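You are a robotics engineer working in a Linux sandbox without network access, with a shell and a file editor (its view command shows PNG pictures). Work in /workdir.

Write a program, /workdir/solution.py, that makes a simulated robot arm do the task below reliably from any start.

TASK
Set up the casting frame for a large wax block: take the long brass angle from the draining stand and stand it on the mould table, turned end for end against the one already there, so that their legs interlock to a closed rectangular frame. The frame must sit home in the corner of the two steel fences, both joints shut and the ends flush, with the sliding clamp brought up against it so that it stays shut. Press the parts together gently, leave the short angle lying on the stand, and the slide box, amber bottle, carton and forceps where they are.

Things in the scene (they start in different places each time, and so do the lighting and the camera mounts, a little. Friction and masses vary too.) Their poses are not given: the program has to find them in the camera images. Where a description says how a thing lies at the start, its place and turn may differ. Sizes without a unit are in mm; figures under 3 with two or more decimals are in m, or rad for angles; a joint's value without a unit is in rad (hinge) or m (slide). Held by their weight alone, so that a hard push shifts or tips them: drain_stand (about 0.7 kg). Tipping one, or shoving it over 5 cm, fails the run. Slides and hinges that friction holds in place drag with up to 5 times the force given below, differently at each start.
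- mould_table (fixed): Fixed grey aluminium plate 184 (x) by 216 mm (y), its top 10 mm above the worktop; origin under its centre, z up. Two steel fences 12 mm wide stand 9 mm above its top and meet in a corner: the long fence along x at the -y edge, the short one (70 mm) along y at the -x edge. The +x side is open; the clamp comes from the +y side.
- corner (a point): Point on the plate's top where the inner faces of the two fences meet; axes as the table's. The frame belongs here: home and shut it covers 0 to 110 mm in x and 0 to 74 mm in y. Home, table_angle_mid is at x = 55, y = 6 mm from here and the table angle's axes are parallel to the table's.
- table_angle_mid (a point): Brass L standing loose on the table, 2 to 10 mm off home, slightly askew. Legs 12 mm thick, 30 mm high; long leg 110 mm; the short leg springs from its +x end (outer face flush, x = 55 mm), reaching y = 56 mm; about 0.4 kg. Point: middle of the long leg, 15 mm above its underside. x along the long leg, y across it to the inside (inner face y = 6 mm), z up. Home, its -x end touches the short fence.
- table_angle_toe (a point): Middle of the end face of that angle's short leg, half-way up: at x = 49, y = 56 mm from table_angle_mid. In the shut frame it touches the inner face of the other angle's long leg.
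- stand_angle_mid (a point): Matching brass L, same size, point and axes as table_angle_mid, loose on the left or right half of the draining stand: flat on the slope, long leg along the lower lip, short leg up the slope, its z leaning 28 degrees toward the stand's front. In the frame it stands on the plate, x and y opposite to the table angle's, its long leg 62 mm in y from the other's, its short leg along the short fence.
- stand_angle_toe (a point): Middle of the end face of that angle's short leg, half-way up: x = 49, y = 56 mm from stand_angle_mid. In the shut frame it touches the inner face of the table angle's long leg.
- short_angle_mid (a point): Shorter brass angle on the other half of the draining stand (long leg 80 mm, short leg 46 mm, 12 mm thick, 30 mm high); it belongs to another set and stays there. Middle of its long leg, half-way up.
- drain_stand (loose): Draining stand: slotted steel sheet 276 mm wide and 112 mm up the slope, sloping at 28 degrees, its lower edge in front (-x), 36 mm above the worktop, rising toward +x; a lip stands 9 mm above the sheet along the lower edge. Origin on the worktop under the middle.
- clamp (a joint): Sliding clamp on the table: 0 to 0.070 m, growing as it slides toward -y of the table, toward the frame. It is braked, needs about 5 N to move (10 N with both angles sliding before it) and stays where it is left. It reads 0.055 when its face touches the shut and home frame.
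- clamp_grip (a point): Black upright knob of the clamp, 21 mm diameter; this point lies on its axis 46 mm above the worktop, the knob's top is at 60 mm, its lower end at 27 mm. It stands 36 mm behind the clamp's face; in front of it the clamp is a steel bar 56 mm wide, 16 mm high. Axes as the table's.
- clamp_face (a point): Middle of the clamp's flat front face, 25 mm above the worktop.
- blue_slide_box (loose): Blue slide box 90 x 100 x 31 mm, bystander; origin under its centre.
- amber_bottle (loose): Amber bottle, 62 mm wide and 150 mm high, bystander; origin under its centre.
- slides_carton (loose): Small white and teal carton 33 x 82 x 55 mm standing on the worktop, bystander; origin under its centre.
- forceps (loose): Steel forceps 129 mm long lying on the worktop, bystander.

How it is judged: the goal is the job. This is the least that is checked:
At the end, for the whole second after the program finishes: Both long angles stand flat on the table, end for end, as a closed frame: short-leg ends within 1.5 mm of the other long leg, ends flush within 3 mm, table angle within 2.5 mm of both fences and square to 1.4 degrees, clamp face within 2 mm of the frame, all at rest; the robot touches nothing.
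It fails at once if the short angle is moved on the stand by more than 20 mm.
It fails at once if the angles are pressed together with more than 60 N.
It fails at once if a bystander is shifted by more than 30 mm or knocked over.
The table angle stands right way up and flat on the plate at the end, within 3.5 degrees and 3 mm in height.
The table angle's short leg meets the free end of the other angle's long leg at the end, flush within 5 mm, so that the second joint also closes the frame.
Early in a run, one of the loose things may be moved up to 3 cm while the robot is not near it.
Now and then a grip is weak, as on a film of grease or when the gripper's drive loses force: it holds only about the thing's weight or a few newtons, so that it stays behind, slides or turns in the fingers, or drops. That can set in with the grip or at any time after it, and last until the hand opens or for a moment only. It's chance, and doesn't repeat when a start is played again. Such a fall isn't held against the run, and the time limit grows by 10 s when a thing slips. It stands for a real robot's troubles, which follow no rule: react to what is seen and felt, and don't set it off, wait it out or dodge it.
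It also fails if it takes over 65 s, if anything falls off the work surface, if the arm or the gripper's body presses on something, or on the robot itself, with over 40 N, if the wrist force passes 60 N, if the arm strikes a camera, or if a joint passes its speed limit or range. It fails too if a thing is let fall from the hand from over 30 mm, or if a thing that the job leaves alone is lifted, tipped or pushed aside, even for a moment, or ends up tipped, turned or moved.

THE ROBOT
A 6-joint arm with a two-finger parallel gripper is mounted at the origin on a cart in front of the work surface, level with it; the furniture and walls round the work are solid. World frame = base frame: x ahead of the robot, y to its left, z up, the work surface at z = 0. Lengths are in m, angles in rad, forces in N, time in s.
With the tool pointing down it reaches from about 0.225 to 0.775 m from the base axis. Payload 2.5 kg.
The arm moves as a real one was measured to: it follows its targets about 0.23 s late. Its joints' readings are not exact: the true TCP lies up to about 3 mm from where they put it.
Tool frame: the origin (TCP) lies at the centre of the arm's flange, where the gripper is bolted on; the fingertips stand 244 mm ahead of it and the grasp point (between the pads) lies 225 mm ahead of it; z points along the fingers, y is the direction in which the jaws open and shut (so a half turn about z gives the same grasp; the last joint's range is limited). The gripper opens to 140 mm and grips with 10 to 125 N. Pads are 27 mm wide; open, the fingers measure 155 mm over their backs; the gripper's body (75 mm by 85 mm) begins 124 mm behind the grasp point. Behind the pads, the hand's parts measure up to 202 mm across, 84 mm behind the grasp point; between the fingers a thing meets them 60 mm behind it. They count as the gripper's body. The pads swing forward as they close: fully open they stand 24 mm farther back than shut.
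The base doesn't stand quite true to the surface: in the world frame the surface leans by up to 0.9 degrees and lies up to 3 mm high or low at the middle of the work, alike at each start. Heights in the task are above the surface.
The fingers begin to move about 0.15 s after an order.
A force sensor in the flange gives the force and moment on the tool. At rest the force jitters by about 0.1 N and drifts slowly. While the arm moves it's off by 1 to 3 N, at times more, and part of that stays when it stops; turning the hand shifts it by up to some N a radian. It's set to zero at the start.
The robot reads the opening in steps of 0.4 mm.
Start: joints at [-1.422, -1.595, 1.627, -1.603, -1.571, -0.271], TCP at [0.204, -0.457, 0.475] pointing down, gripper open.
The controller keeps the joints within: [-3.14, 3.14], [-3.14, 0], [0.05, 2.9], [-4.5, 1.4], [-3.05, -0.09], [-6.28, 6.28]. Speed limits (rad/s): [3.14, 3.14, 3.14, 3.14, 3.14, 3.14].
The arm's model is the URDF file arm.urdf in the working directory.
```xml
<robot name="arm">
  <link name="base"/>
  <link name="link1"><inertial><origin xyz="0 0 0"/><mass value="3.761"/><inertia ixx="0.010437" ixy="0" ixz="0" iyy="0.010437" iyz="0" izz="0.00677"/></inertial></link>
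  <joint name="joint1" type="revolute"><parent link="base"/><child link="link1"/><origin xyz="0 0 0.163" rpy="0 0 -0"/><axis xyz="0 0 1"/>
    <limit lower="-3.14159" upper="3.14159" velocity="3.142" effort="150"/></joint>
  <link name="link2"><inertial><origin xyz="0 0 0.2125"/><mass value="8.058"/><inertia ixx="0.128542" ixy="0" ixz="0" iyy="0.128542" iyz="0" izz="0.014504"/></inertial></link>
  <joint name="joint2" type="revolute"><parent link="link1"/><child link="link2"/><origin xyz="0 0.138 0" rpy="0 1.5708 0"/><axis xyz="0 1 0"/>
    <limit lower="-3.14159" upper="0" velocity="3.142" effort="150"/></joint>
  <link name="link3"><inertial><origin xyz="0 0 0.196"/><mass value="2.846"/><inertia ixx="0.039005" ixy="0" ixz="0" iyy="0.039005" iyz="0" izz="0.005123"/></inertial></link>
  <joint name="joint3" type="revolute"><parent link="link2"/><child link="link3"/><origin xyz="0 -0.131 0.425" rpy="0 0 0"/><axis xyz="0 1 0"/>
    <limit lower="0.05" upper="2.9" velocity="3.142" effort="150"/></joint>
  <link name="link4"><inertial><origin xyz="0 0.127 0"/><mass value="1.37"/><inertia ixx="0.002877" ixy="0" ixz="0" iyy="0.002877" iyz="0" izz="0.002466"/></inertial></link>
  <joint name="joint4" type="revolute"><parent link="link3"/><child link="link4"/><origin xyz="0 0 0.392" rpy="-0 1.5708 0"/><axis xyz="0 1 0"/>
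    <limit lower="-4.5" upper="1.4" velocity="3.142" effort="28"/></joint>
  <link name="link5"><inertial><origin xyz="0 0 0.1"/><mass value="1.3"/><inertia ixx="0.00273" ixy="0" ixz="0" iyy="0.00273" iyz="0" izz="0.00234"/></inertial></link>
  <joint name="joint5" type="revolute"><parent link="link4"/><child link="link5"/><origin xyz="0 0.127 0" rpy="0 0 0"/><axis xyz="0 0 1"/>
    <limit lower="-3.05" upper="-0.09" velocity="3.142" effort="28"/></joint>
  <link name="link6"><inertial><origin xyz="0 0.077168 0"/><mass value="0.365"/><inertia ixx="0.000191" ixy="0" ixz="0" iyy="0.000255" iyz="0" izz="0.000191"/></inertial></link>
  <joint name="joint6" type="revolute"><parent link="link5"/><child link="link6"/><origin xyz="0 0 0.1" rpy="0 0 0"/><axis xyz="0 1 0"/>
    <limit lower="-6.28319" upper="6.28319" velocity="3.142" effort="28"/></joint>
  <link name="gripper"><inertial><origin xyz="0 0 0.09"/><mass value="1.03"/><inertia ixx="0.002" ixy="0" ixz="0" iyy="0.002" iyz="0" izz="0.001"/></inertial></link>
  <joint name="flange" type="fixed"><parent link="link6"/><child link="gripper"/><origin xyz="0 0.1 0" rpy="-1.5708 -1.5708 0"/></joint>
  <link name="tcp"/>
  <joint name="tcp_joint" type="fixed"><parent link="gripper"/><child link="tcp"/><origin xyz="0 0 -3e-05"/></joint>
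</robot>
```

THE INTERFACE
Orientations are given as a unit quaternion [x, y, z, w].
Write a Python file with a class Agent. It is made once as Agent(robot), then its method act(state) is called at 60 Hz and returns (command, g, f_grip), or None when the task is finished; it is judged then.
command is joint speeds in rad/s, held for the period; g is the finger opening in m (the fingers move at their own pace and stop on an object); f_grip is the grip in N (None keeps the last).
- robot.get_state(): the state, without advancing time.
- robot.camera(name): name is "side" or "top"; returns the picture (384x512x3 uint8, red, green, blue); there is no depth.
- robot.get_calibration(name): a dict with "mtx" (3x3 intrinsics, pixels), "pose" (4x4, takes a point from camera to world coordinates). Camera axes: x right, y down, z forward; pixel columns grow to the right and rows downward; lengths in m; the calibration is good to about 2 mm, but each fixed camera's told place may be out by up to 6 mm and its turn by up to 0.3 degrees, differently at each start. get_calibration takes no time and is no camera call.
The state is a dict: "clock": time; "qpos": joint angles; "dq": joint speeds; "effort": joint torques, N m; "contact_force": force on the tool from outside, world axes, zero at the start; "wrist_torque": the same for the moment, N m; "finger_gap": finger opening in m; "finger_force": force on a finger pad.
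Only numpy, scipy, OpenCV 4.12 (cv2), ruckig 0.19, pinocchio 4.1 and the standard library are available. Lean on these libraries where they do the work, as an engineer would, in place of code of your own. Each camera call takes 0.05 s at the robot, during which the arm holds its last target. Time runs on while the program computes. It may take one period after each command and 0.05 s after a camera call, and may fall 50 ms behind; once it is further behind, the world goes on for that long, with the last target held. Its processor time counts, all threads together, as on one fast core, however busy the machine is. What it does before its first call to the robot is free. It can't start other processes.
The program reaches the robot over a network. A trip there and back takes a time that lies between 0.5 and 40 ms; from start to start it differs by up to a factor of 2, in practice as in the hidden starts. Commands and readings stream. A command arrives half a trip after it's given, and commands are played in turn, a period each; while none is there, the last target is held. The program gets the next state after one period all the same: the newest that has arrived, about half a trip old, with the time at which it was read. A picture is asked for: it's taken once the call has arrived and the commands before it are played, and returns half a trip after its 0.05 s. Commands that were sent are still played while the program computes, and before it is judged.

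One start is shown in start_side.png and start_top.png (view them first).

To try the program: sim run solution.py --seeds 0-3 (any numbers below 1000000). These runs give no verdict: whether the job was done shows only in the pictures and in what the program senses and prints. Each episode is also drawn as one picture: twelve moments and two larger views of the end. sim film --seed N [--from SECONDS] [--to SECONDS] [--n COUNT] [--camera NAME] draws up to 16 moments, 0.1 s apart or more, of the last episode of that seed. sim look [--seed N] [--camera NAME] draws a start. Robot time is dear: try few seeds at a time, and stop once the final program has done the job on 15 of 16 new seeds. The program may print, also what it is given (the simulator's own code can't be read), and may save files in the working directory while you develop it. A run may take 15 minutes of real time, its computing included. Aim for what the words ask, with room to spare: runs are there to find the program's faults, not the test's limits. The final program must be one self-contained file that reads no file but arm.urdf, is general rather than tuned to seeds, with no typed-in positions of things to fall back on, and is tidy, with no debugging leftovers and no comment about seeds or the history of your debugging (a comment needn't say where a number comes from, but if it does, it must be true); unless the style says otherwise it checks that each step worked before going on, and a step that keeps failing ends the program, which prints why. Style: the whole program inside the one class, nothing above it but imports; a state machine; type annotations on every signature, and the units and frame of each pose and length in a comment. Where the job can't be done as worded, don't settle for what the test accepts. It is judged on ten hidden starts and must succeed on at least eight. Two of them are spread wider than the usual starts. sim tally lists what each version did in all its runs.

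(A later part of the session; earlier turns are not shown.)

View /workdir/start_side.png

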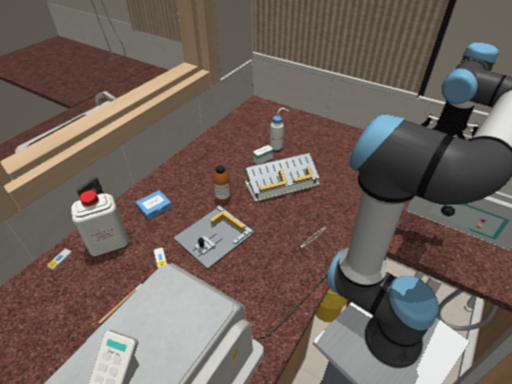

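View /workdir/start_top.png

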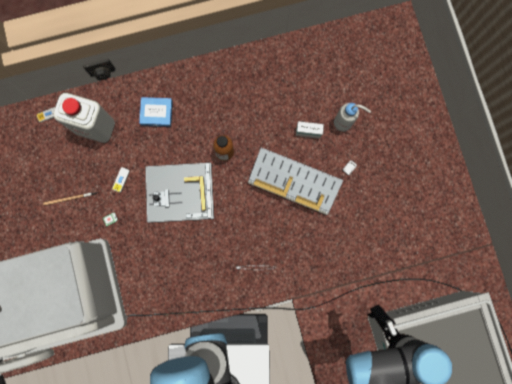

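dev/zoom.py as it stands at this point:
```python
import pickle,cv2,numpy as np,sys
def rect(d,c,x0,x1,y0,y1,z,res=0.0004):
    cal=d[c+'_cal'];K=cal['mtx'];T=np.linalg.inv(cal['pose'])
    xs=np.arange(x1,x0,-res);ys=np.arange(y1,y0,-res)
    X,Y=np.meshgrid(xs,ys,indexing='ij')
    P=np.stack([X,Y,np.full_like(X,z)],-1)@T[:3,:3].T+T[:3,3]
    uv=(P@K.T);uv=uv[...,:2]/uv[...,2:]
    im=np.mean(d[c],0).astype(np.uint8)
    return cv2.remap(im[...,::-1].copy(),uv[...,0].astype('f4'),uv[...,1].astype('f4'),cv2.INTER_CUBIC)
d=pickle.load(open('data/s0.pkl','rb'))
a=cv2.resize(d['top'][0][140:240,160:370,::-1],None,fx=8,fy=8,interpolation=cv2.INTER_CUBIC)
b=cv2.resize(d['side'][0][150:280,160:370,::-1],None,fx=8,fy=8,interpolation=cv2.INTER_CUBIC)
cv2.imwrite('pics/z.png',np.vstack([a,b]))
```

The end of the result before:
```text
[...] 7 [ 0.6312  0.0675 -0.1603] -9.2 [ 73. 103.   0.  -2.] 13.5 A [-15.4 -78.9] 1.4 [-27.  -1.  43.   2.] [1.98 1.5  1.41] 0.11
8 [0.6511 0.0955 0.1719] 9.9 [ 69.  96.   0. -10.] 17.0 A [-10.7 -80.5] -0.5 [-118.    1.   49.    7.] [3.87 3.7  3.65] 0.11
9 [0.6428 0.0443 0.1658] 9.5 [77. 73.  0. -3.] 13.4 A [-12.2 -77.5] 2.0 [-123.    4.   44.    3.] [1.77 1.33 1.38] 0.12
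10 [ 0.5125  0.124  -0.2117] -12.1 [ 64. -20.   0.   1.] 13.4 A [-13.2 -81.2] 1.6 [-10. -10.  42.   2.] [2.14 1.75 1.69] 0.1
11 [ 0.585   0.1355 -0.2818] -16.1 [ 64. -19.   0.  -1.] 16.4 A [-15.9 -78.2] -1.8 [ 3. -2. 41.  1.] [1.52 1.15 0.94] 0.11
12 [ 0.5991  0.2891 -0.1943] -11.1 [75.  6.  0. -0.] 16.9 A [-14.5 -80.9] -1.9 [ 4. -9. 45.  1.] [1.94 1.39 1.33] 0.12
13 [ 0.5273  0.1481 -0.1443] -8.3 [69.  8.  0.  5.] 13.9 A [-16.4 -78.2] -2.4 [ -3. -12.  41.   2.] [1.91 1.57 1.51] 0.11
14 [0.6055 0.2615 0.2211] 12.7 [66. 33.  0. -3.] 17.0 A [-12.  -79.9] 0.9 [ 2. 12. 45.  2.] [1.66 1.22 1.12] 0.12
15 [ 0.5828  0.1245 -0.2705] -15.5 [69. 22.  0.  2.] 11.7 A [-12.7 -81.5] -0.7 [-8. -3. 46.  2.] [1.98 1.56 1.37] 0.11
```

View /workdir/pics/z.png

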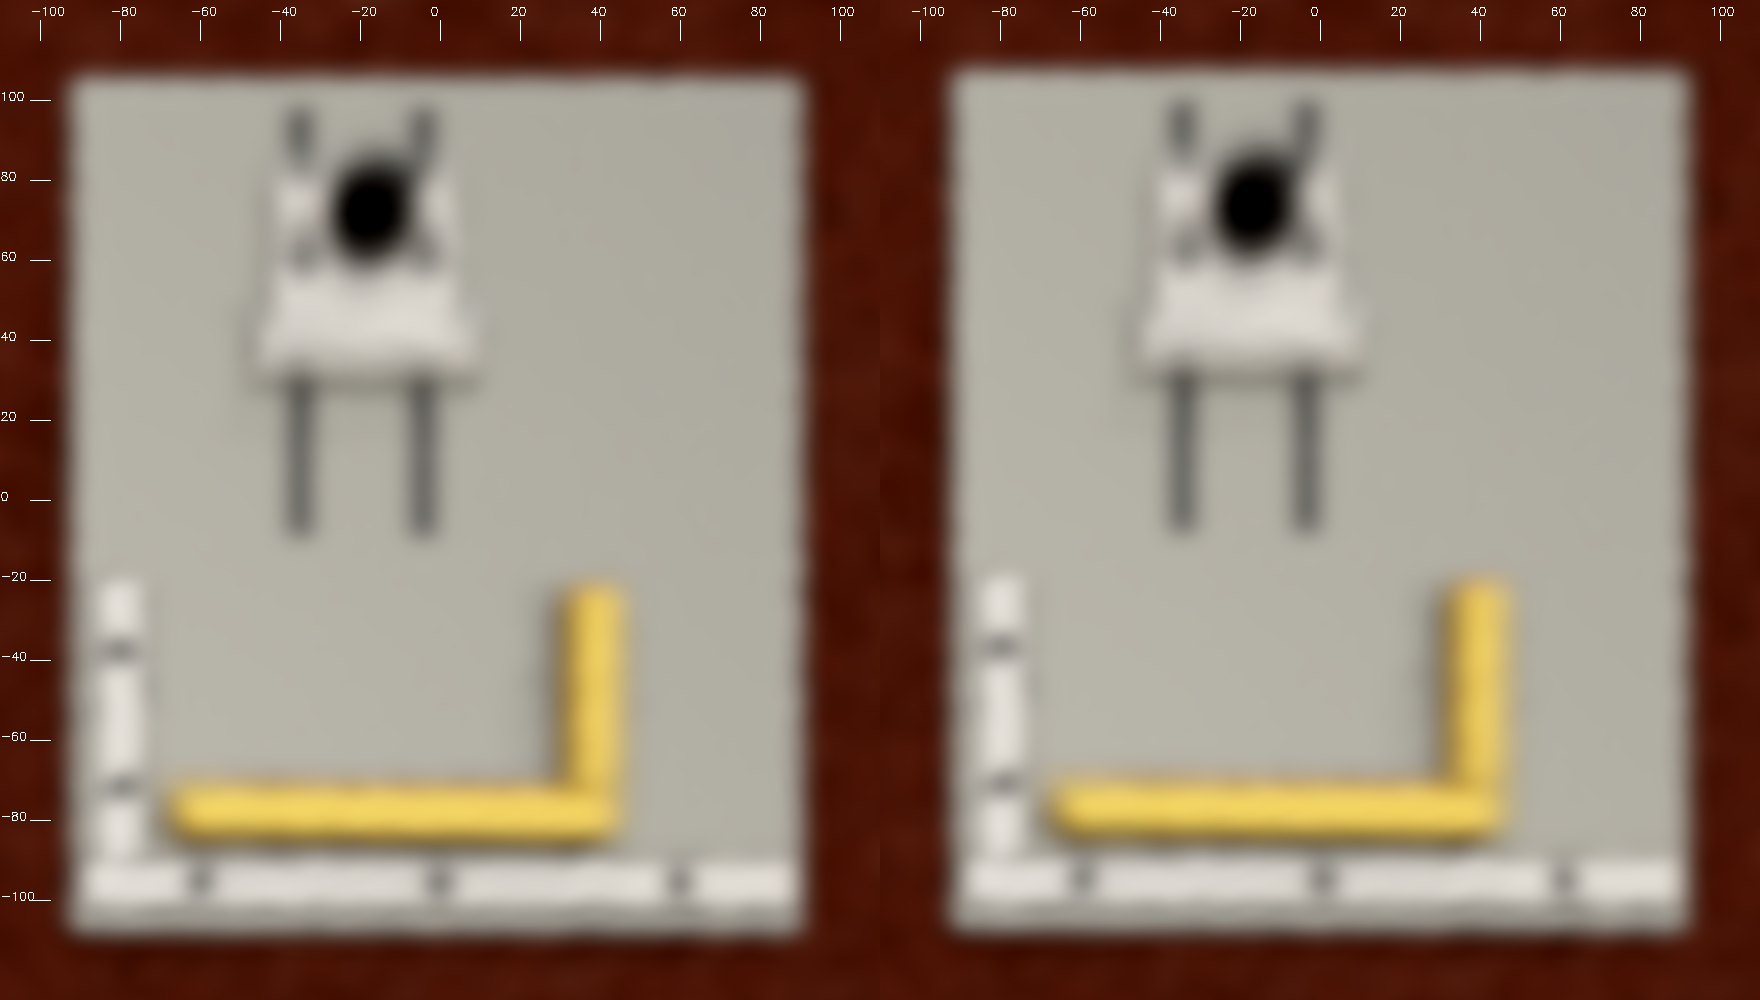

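```bash
cd /workdir; cat > dev/exp1.py <<'E'
import numpy as np, pickle, pinocchio as pin
from ruckig import Ruckig, InputParameter, OutputParameter, Result
from scipy.spatial.transform import Rotation as Rot
DT=1/60
class Agent:
    def __init__(s, robot):
        s.m=pin.buildModelFromUrdf('arm.urdf');s.d=s.m.createData();s.f=s.m.getFrameId('tcp')
        s.r=robot;s.gen=s.run();s.log=[];s.g=0.14;s.fg=20;s.tag='';s.pics={}
        s.tip=pin.SE3(np.diag([1.,-1,-1]),np.array([0,0,.244]))
    def fk(s,q):
        pin.framesForwardKinematics(s.m,s.d,q);return s.d.oMf[s.f]*s.tip
    def ik(s,p,q):
        T=pin.SE3(Rot.from_euler('ZYX',p[3:]).as_matrix(),np.array(p[:3]))*s.tip.inverse();q=q.copy()
        for i in range(20):
            J=pin.computeFrameJacobian(s.m,s.d,q,s.f);pin.framesForwardKinematics(s.m,s.d,q)
            e=pin.log6(s.d.oMf[s.f].actInv(T)).vector
            if abs(e).max()<1e-7:break
            q+=np.linalg.solve(J,e)
        return q
    def act(s,st):
        s.st=st
        if not s.log:
            s.q=st['qpos'].copy();T=s.fk(s.q);s.p=np.r_[T.translation,Rot.from_matrix(T.rotation).as_euler('ZYX')];print(s.p)
        try: next(s.gen)
        except StopIteration:
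            pickle.dump((s.log,s.pics),open('/workdir/data/exp1.pkl','wb'));return None
        q=s.ik(s.p,s.q);v=(q-s.q)/DT;s.q=q
        s.log.append(dict(st,qc=q,p=s.p.copy(),pm=s.fk(st['qpos']).translation.copy(),g=s.g,tag=s.tag))
        return v,s.g,s.fg
    def move(s,p,v=.5,a=1.5):
        o=Ruckig(6,DT);i=InputParameter(6);out=OutputParameter(6)
        i.current_position=s.p;i.target_position=p;i.max_velocity=[v]*3+[1.5]*3;i.max_acceleration=[a]*3+[5]*3;i.max_jerk=[10]*3+[30]*3
        import ruckig;i.synchronization=ruckig.Synchronization.Phase
        while True:
            r=o.update(i,out);out.pass_to_input(i);s.p=np.array(out.new_position);yield
            if r!=Result.Working:return
    def wait(s,t):
        for _ in range(int(t*60)):yield
    def touch(s,d,v,mx,th=5):
        F0=s.st['contact_force'].copy()
        for _ in range(int(mx/v*60)):
            s.p=s.p+np.r_[d,0,0,0]*v*DT;yield
            if -(s.st['contact_force']-F0)@d>th:break
    def pic(s,n): s.pics[n]={c:s.r.camera(c) for c in('top','side')}
    def run(s):
        yaw=-.1313;R=Rot.from_euler('z',yaw).as_matrix();c=np.array([.5183,.1747,.01])+R@[-.074,-.09,0]
        P=lambda x,y,z:np.r_[c+R@np.array([x,y,z])*1e-3,yaw+(np.pi if s.p[3]>np.pi/2 else -np.pi if s.p[3]<-np.pi/2 else 0),0,0]
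        s.tag='transit';s.g=0
        yield from s.move(P(55,52,200));yield from s.move(P(55,52,12));yield from s.wait(.8)
        s.tag='ztouch';yield from s.touch(np.array([0,0,-1.]),.006,.025);yield from s.wait(.8)
        z=(s.fk(s.st['qpos']).translation[2]-.01)*1e3;print('z',z)
        s.tag='up';yield from s.move(P(55,52,z+5));yield from s.wait(.5);s.pic('a')
        s.tag='ypush';yield from s.touch(-R[:,1],.012,.05,8);yield from s.wait(.8)
        y=(R.T@(s.fk(s.st['qpos']).translation-c))[1]*1e3;print('y',y)
        s.tag='up2';yield from s.move(P(55,y+5,z+5));yield from s.move(P(55,y+5,z+45));s.g=.05
        yield from s.move(P(55,y-10-6-8,z+45));yield from s.wait(.5);s.tag='down';yield from s.move(P(55,y-24,z+14),.05);yield from s.wait(.5);s.pic('b')
        s.tag='fingerpush';s.fg=10
        for g in np.linspace(.05,.012,60): s.g=g;yield
        yield from s.wait(.6);s.tag='open';s.g=.05;yield from s.wait(.6)
        yield from s.move(P(55,y-24,z+45));s.g=0;s.fg=20;yield from s.move(P(145,y-10+1,z+45));yield from s.move(P(145,y-9,z+12));yield from s.wait(.5)
        s.tag='xpush';yield from s.touch(-R[:,0],.012,.05,8);yield from s.wait(.8);s.pic('c')
        print('x',(R.T@(s.fk(s.st['qpos']).translation-c))[0]*1e3)
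        s.tag='away';yield from s.move(P(145,y-9,z+12));yield from s.move(P(145,y-9,z+100));yield from s.move(P(55,-150,200));yield from s.wait(.5);s.pic('d')
E
sim run dev/exp1.py --seeds 5
cat > dev/plot.py <<'E'
import numpy as np,cv2
def plot(t,panels,fn,W=1700,H=200,marks=()):
    im=np.full((H*len(panels),W,3),255,'u1');cols=[(0,0,220),(0,150,0),(220,0,0),(0,0,0),(200,0,200),(0,160,200)]
    X=(t-t[0])/(t[-1]-t[0])*(W-70)+65
    for k,(n,Y) in enumerate(panels):
        Y=np.array(Y).reshape(len(t),-1);lo,hi=Y.min(),Y.max()+1e-9;f=lambda v:k*H+H-10-(v-lo)/(hi-lo)*(H-25)
        for v in np.linspace(lo,hi,5): cv2.line(im,(65,int(f(v))),(W,int(f(v))),(225,)*3);cv2.putText(im,'%.2f'%v,(0,int(f(v))),0,.4,(0,0,0))
        for j in range(Y.shape[1]): cv2.polylines(im,[np.c_[X,f(Y[:,j])].astype('i4')],False,cols[j%6])
        cv2.putText(im,n,(70,k*H+12),0,.45,(0,0,0))
    for s in np.arange(np.ceil(t[0]),t[-1],1 if t[-1]-t[0]<30 else 2): cv2.putText(im,'%d'%s,(int(np.interp(s,t,X)),H*len(panels)-1),0,.4,(0,0,0))
    for i,(s,n) in enumerate(marks):
        x=int(np.interp(s,t,X));cv2.line(im,(x,0),(x,H*len(panels)),(190,190,190));cv2.putText(im,n,(x,28+12*(i%3)),0,.4,(90,90,90))
    cv2.imwrite(fn,im)
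E
python - <<'E'
import sys;sys.path.insert(0,'dev')
from plot import *;import pickle
L,p=pickle.load(open('data/exp1.pkl','rb'));G=lambda k:np.array([l[k] for l in L])
t=G('clock');mk=[(t[i],L[i]['tag']) for i in range(1,len(L)) if L[i]['tag']!=L[i-1]['tag']]
plot(t,[('F',G('contact_force')),('T',G('wrist_torque')),('err',np.clip(G('p')[:,:3]-G('pm'),-.005,.005)*1e3),('gap',np.c_[G('g'),G('finger_gap')]*1e3),('ff',G('finger_force')),('dq',G('dq'))],'pics/z.png',marks=mk)
E
```

View /workdir/pics/z.png

```text
seed 5: ran (26.12 s)
  peaks (forces smoothed over 0.04 s; joint_speed as a share of its limit): {'wrist_N': 40.34, 'joint_speed': 0.46}
  printed:
    [ 2.03814588e-01 -4.56595568e-01  2.31103185e-01 -1.15092833e+00
     -5.97140204e-05  8.12570404e-07]
    z -4.289667925318282
    y 20.60489354255381
    x 124.79953381674574
seed 5 drawn, picture: /workdir/pics/film_17_5.png
1 run
```

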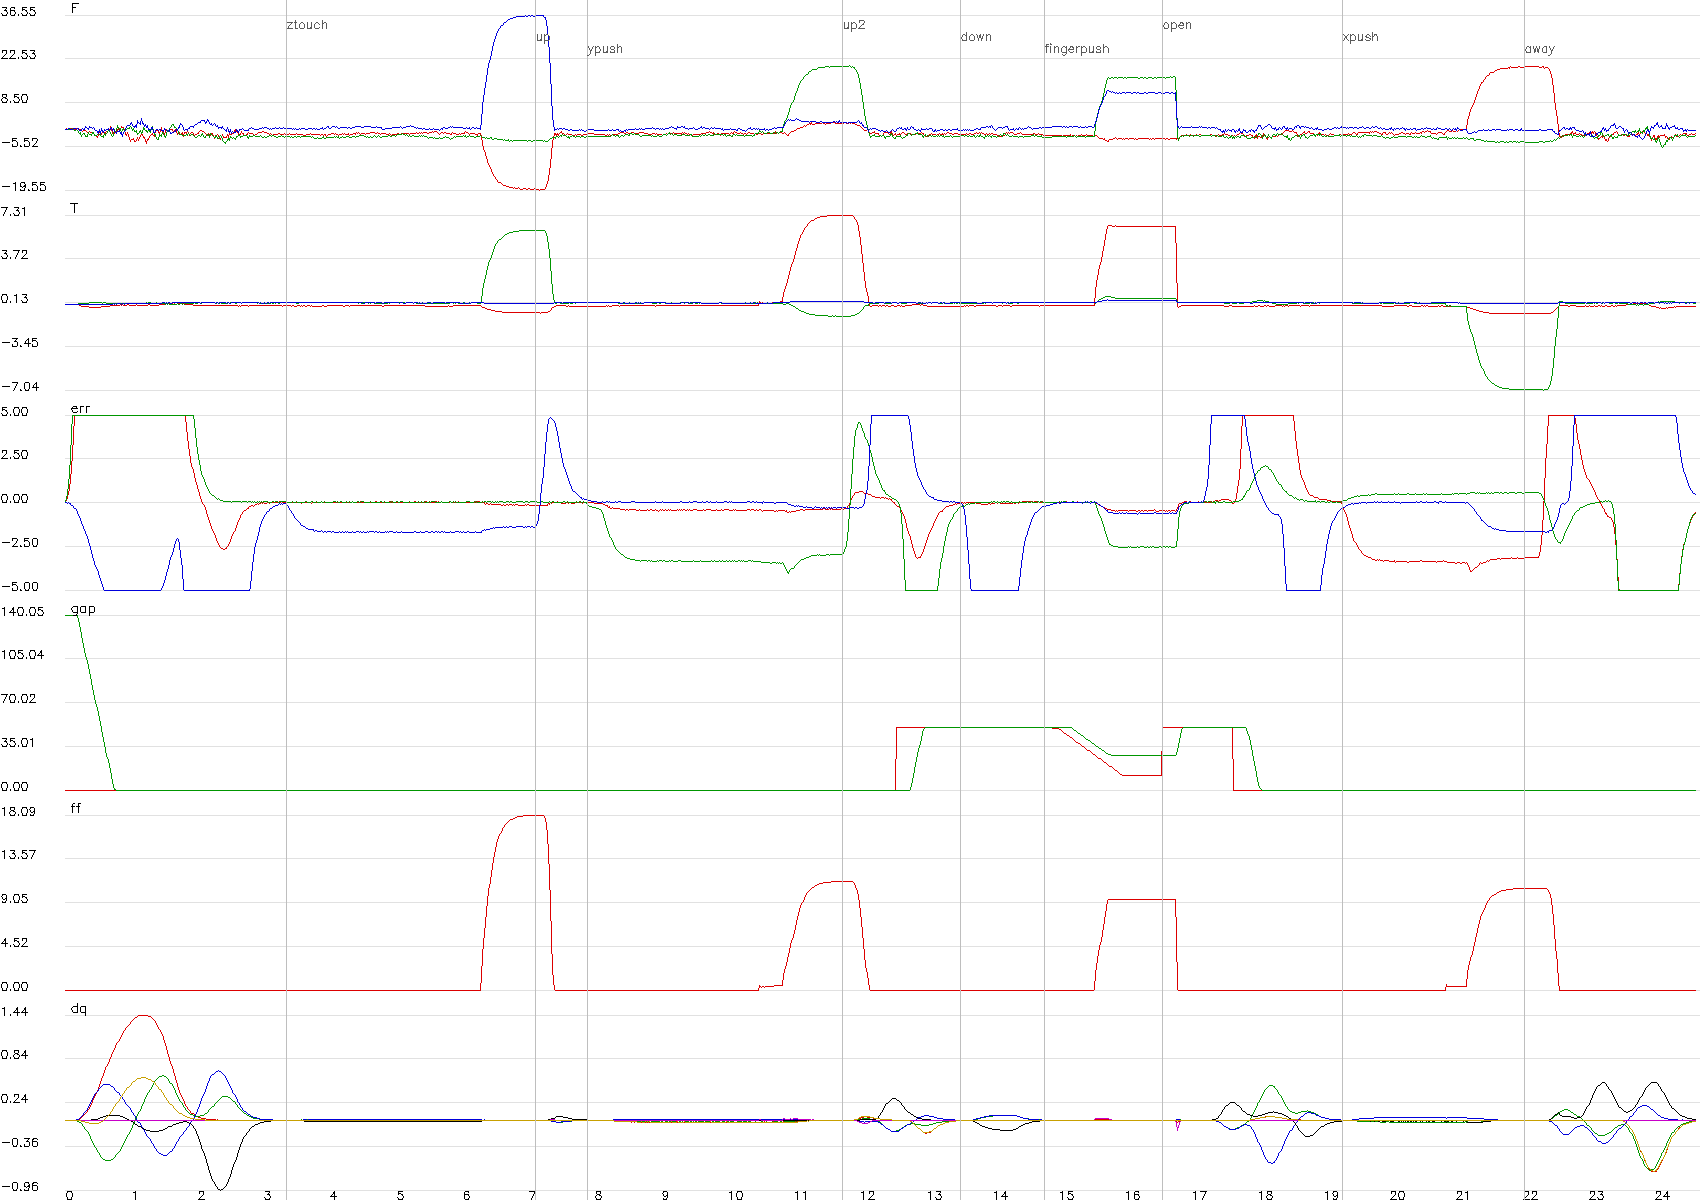

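```bash
cd /workdir; python - <<'E'
import sys;sys.path.insert(0,'dev')
from plot import *;import pickle
from scipy.optimize import least_squares
from scipy.signal import lfilter
np.set_printoptions(precision=2,suppress=True,linewidth=200)
L,p=pickle.load(open('data/exp1.pkl','rb'));G=lambda k:np.array([l[k] for l in L])
t=G('clock');qc=G('qc');q=G('qpos');n=200
print(np.diff(t[:20]))
def res(x,j):
    u=np.interp(t[:n]-x[0],t[:n],qc[:n,j])-qc[0,j]
    for tau in x[1:]:
        a=np.exp(-1/60/tau);u=lfilter([1-a],[1,-a],u)
    return u+qc[0,j]-q[:n,j]
for j in (0,1,2,3,5):
    r=least_squares(res,[.1,.1,.02],args=(j,),bounds=(1e-4,1));print(j,(r.x*1e3),abs(r.fun).max()*1e3)
ff=G('finger_force');F=G('contact_force');pm=G('pm');P=G('p')
on=np.where((ff[1:]>0)&(ff[:-1]==0))[0]
for i in on:
    print(L[i]['tag'])
    for k in list(range(i-1,i+8))+list(range(i+8,i+50,3)): print('  ',round(t[k],2),round(ff[k],2),F[k]-F[i-3],(pm[k]-pm[i])*1e3,(P[k,:3]-pm[i])*1e3,round(L[k]['finger_gap']*1e3,1))
im=[]
for k in 'abcd':
    im.append(np.hstack([cv2.resize(p[k]['top'][140:300,100:340,::-1],None,fx=3,fy=3,interpolation=cv2.INTER_CUBIC),cv2.resize(p[k]['side'][140:300,130:370,::-1],None,fx=3,fy=3,interpolation=cv2.INTER_CUBIC)]))
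cv2.imwrite('pics/z.png',np.vstack(im))
E
```

View /workdir/pics/z.png

View /workdir/pics/film_17_5.png

```text
[0.   0.02 0.02 0.02 0.02 0.02 0.02 0.02 0.02 0.02 0.02 0.02 0.02 0.02 0.02 0.02 0.02 0.02 0.02]
0 [116.64 117.91  65.44] 0.2500165600918258
1 [120.87 121.3   58.24] 0.3614993290659285
2 [115.74 118.21  66.09] 0.273850622936056
3 [111.19 118.79  70.14] 0.16172717077256316
5 [110.75 115.65  73.43] 0.12277399154914104
ztouch
   6.25 0.0 [ 0.28  0.07 -0.37] [-0.02  0.02  0.11] [ 0.01  0.02 -1.6 ] 0.0
   6.27 0.0 [ 0.12  0.4  -0.53] [0. 0. 0.] [ 0.01  0.02 -1.7 ] 0.0
   6.28 1.39 [-0.61  0.06  2.01] [-0.01  0.   -0.11] [ 0.01  0.02 -1.8 ] 0.0
   6.3 3.46 [-2.82 -0.33  6.67] [ 0.   -0.01 -0.2 ] [ 0.01  0.02 -1.8 ] 0.0
   6.32 4.91 [-4.45 -0.13  9.33] [ 0.01 -0.01 -0.2 ] [ 0.01  0.02 -1.8 ] 0.0
   6.33 5.88 [-5.29 -0.36 11.56] [ 0.02 -0.03 -0.24] [ 0.01  0.02 -1.8 ] 0.0
   6.35 6.98 [-6.13 -0.58 13.69] [ 0.12 -0.01 -0.2 ] [ 0.01  0.02 -1.8 ] 0.0
   6.37 8.08 [-7.43 -0.25 15.85] [ 0.07 -0.   -0.26] [ 0.01  0.02 -1.8 ] 0.0
   6.38 9.17 [-8.42 -0.67 18.01] [ 0.08 -0.02 -0.26] [ 0.01  0.02 -1.8 ] 0.0
   6.4 10.24 [-9.58 -0.47 20.13] [ 0.11 -0.03 -0.25] [ 0.01  0.02 -1.8 ] 0.0
   6.45 12.81 [-12.15  -0.82  25.28] [ 0.13 -0.03 -0.33] [ 0.01  0.02 -1.8 ] 0.0
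   6.5 14.57 [-13.79  -0.69  28.95] [ 0.11 -0.03 -0.39] [ 0.01  0.02 -1.8 ] 0.0
   6.55 15.76 [-15.37  -0.96  31.44] [ 0.12 -0.   -0.38] [ 0.01  0.02 -1.8 ] 0.0
   6.6 16.56 [-16.05  -0.99  32.78] [ 0.16 -0.02 -0.36] [ 0.01  0.02 -1.8 ] 0.0
   6.65 17.09 [-16.41  -1.11  33.83] [ 0.16  0.01 -0.39] [ 0.01  0.02 -1.8 ] 0.0
   6.7 17.43 [-16.83  -1.05  34.66] [ 0.18 -0.02 -0.4 ] [ 0.01  0.02 -1.8 ] 0.0
   6.75 17.67 [-17.1   -1.41  35.08] [ 0.17  0.   -0.4 ] [ 0.01  0.02 -1.8 ] 0.0
   6.8 17.82 [-17.54  -1.21  35.4 ] [ 0.15  0.03 -0.4 ] [ 0.01  0.02 -1.8 ] 0.0
   6.85 17.92 [-17.19  -1.15  35.55] [ 0.17 -0.03 -0.41] [ 0.01  0.02 -1.8 ] 0.0
   6.9 17.99 [-17.6   -1.12  35.78] [ 0.16 -0.01 -0.4 ] [ 0.01  0.02 -1.8 ] 0.0
   6.95 18.03 [-17.4   -1.08  35.95] [ 0.15 -0.01 -0.41] [ 0.01  0.02 -1.8 ] 0.0
   7.0 18.06 [-17.53  -1.18  35.85] [ 0.15  0.   -0.41] [ 0.01  0.02 -1.8 ] 0.0
   7.05 18.08 [-17.7   -1.51  35.84] [ 0.18 -0.04 -0.41] [ 0.01  0.02 -1.8 ] 0.0
ypush
   10.46 0.0 [-0.28 -0.03  0.07] [ 0.    0.2  -0.02] [-0.44 -3.17 -0.01] 0.0
   10.48 0.0 [ 0.06 -0.03  0.19] [0. 0. 0.] [-0.46 -3.37 -0.01] 0.0
   10.49 0.47 [-0.03  1.02 -0.17] [-0.07 -0.2  -0.04] [-0.49 -3.57 -0.01] -0.0
   10.51 0.21 [-0.06  0.52 -0.04] [-0.08 -0.37 -0.03] [-0.51 -3.77 -0.01] -0.0
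   10.52 0.34 [-0.25  0.58  0.07] [-0.05 -0.56  0.02] [-0.54 -3.97 -0.01] -0.0
   10.54 0.32 [0.21 0.53 0.12] [-0.14 -0.74 -0.04] [-0.57 -4.17 -0.01] -0.0
   10.56 0.3 [0.06 0.14 0.14] [-0.11 -0.92  0.01] [-0.59 -4.36 -0.01] -0.0
   10.58 0.32 [ 0.19  0.13 -0.24] [-0.14 -1.12 -0.02] [-0.62 -4.56 -0.01] -0.0
   10.59 0.32 [ 0.14  0.07 -0.07] [-0.21 -1.32 -0.04] [-0.64 -4.76 -0.01] -0.0
   10.61 0.32 [-0.02  0.28 -0.19] [-0.21 -1.53 -0.01] [-0.67 -4.96 -0.01] -0.0
   10.66 0.34 [ 0.22 -0.    0.01] [-0.28 -2.09  0.  ] [-0.75 -5.55 -0.01] -0.0
   10.71 0.42 [0.14 0.4  0.46] [-0.33 -2.7   0.04] [-0.83 -6.15 -0.01] -0.0
   10.76 0.44 [0.45 0.35 0.72] [-0.41 -3.3  -0.01] [-0.91 -6.74 -0.01] -0.0
   10.81 0.44 [0.33 0.67 0.47] [-0.54 -3.87 -0.03] [-0.99 -7.34 -0.01] -0.0
   10.86 1.93 [0.44 3.76 1.1 ] [-0.59 -4.32 -0.  ] [-1.06 -7.93 -0.01] -0.0
   10.91 3.12 [-0.54  5.62  2.87] [-0.6  -4.58  0.07] [-1.14 -8.53 -0.01] -0.0
   10.96 4.56 [0.43 8.67 3.21] [-0.62 -4.88  0.13] [-1.17 -8.73 -0.01] -0.0
   11.01 6.0 [ 0.94 11.36  2.76] [-0.66 -5.03  0.19] [-1.17 -8.73 -0.01] -0.0
   11.06 7.42 [ 1.69 13.91  3.08] [-0.69 -5.27  0.2 ] [-1.17 -8.73 -0.01] -0.0
   11.11 8.59 [ 2.04 16.59  2.75] [-0.75 -5.41  0.2 ] [-1.17 -8.73 -0.01] -0.0
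   11.16 9.44 [ 2.57 18.22  2.51] [-0.73 -5.53  0.25] [-1.17 -8.73 -0.01] -0.0
   11.21 10.03 [ 2.87 19.1   2.41] [-0.74 -5.61  0.28] [-1.17 -8.73 -0.01] -0.0
   11.26 10.43 [ 2.96 20.05  2.47] [-0.76 -5.65  0.3 ] [-1.17 -8.73 -0.01] -0.0
fingerpush
   15.51 0.0 [ 0.15  0.   -0.33] [-0.01  0.    0.02] [0.   0.02 0.01] 37.5
   15.52 0.0 [-0.2   0.19 -0.13] [0. 0. 0.] [0.   0.02 0.01] 37.1
   15.54 0.01 [0.03 0.05 0.02] [-0.02  0.04 -0.03] [0.   0.02 0.01] 36.3
   15.56 1.7 [0.02 3.46 1.4 ] [-0.02  0.06 -0.01] [0.   0.02 0.01] 35.9
   15.58 2.46 [0.08 5.93 2.11] [0.04 0.24 0.02] [0.   0.02 0.01] 35.1
   15.59 3.15 [-0.24  6.94  3.18] [0.06 0.41 0.05] [0.   0.02 0.01] 34.7
   15.61 3.79 [-0.71  8.5   4.48] [0.13 0.57 0.11] [0.   0.02 0.01] 33.9
   15.62 4.46 [-1.03  9.54  5.98] [0.16 0.78 0.15] [0.   0.02 0.01] 33.1
   15.64 5.13 [-0.92 10.79  7.  ] [0.2  0.96 0.23] [0.   0.02 0.01] 32.7
   15.66 5.8 [-0.77 11.96  7.72] [0.24 1.17 0.27] [0.   0.02 0.01] 31.9
   15.71 7.85 [-1.41 16.13  9.91] [0.35 1.73 0.42] [0.   0.02 0.01] 30.3
   15.76 9.35 [-1.8  19.06 11.45] [0.4  2.26 0.55] [0.   0.02 0.01] 28.3
   15.81 9.36 [-1.15 18.87 11.21] [0.43 2.5  0.58] [0.   0.02 0.01] 27.9
   15.86 9.36 [-0.71 18.86 10.75] [0.5  2.56 0.64] [0.   0.02 0.01] 27.9
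   15.91 9.37 [-1.04 19.05 10.76] [0.44 2.58 0.62] [0.   0.02 0.01] 27.9
   15.96 9.37 [-1.05 18.99 10.82] [0.46 2.59 0.6 ] [0.   0.02 0.01] 27.9
   16.01 9.37 [-0.82 18.96 10.65] [0.45 2.57 0.62] [0.   0.02 0.01] 27.9
   16.06 9.37 [-1.09 18.89 10.97] [0.5  2.55 0.65] [0.   0.02 0.01] 27.9
   16.11 9.37 [-1.02 19.12 10.72] [0.47 2.57 0.62] [0.   0.02 0.01] 27.9
   16.16 9.37 [-1.   18.92 10.89] [0.47 2.57 0.62] [0.   0.02 0.01] 27.9
   16.21 9.37 [-0.99 18.75 10.95] [0.49 2.59 0.64] [0.   0.02 0.01] 27.9
   16.26 9.37 [-0.88 18.88 10.71] [0.46 2.55 0.64] [0.   0.02 0.01] 27.9
   16.31 9.37 [-0.85 18.86 10.77] [0.46 2.58 0.61] [0.   0.02 0.01] 27.9
xpush
   20.82 0.0 [-0.26 -0.17 -0.21] [0.22 0.01 0.01] [-3.15  0.45  0.04] 0.0
   20.84 0.0 [0.35 0.01 0.08] [0. 0. 0.] [-3.34  0.48  0.04] 0.0
   20.86 0.58 [0.59 0.1  0.04] [-0.18  0.03  0.04] [-3.54  0.51  0.04] 0.0
   20.88 0.32 [ 0.89 -0.63 -0.18] [-0.3   0.06  0.04] [-3.74  0.53  0.04] 0.0
   20.89 0.39 [ 0.88 -0.18 -0.22] [-0.52  0.1   0.05] [-3.94  0.56  0.04] 0.0
   20.91 0.34 [ 0.72 -0.52  0.08] [-0.73  0.11  0.04] [-4.14  0.58  0.04] 0.0
   20.92 0.37 [ 0.86 -0.38 -0.3 ] [-0.9   0.15  0.06] [-4.34  0.61  0.04] 0.0
   20.94 0.37 [ 1.13 -0.21 -0.08] [-1.08  0.15  0.03] [-4.53  0.64  0.04] 0.0
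   20.96 0.37 [ 0.81 -0.39  0.22] [-1.29  0.18  0.06] [-4.73  0.66  0.04] 0.0
   20.98 0.38 [ 0.67 -0.17 -0.13] [-1.48  0.18  0.05] [-4.93  0.69  0.04] 0.0
   21.02 0.38 [ 0.73 -0.22  0.37] [-2.08  0.28  0.05] [-5.53  0.77  0.04] 0.0
   21.08 0.39 [ 1.34 -0.5  -0.49] [-2.66  0.34  0.06] [-6.12  0.85  0.04] 0.0
   21.12 0.39 [ 1.48 -0.46 -0.07] [-3.27  0.43  0.04] [-6.72  0.92  0.04] 0.0
   21.18 1.85 [ 4.28 -0.48 -0.9 ] [-3.84  0.49  0.06] [-7.31  1.    0.04] 0.0
   21.22 3.28 [ 7.52 -0.54 -1.46] [-3.99  0.51  0.22] [-7.91  1.08  0.04] 0.0
   21.28 4.72 [10.   -0.92 -0.62] [-4.13  0.53  0.44] [-7.91  1.08  0.04] 0.0
   21.32 6.13 [13.52 -0.76 -0.76] [-4.24  0.54  0.7 ] [-7.91  1.08  0.04] 0.0
   21.38 7.41 [15.39 -0.65 -0.31] [-4.45  0.56  0.91] [-7.91  1.08  0.04] 0.0
   21.42 8.36 [17.22 -1.48 -0.33] [-4.49  0.55  1.17] [-7.91  1.08  0.04] 0.0
   21.48 9.04 [18.6  -1.45 -0.32] [-4.58  0.55  1.33] [-7.91  1.08  0.04] 0.0
   21.52 9.51 [19.56 -1.54 -0.52] [-4.63  0.56  1.43] [-7.91  1.08  0.04] 0.0
   21.58 9.84 [19.89 -1.44 -0.13] [-4.65  0.51  1.56] [-7.91  1.08  0.04] 0.0
   21.62 10.06 [20.58 -1.45 -0.21] [-4.69  0.51  1.59] [-7.91  1.08  0.04] 0.0
```

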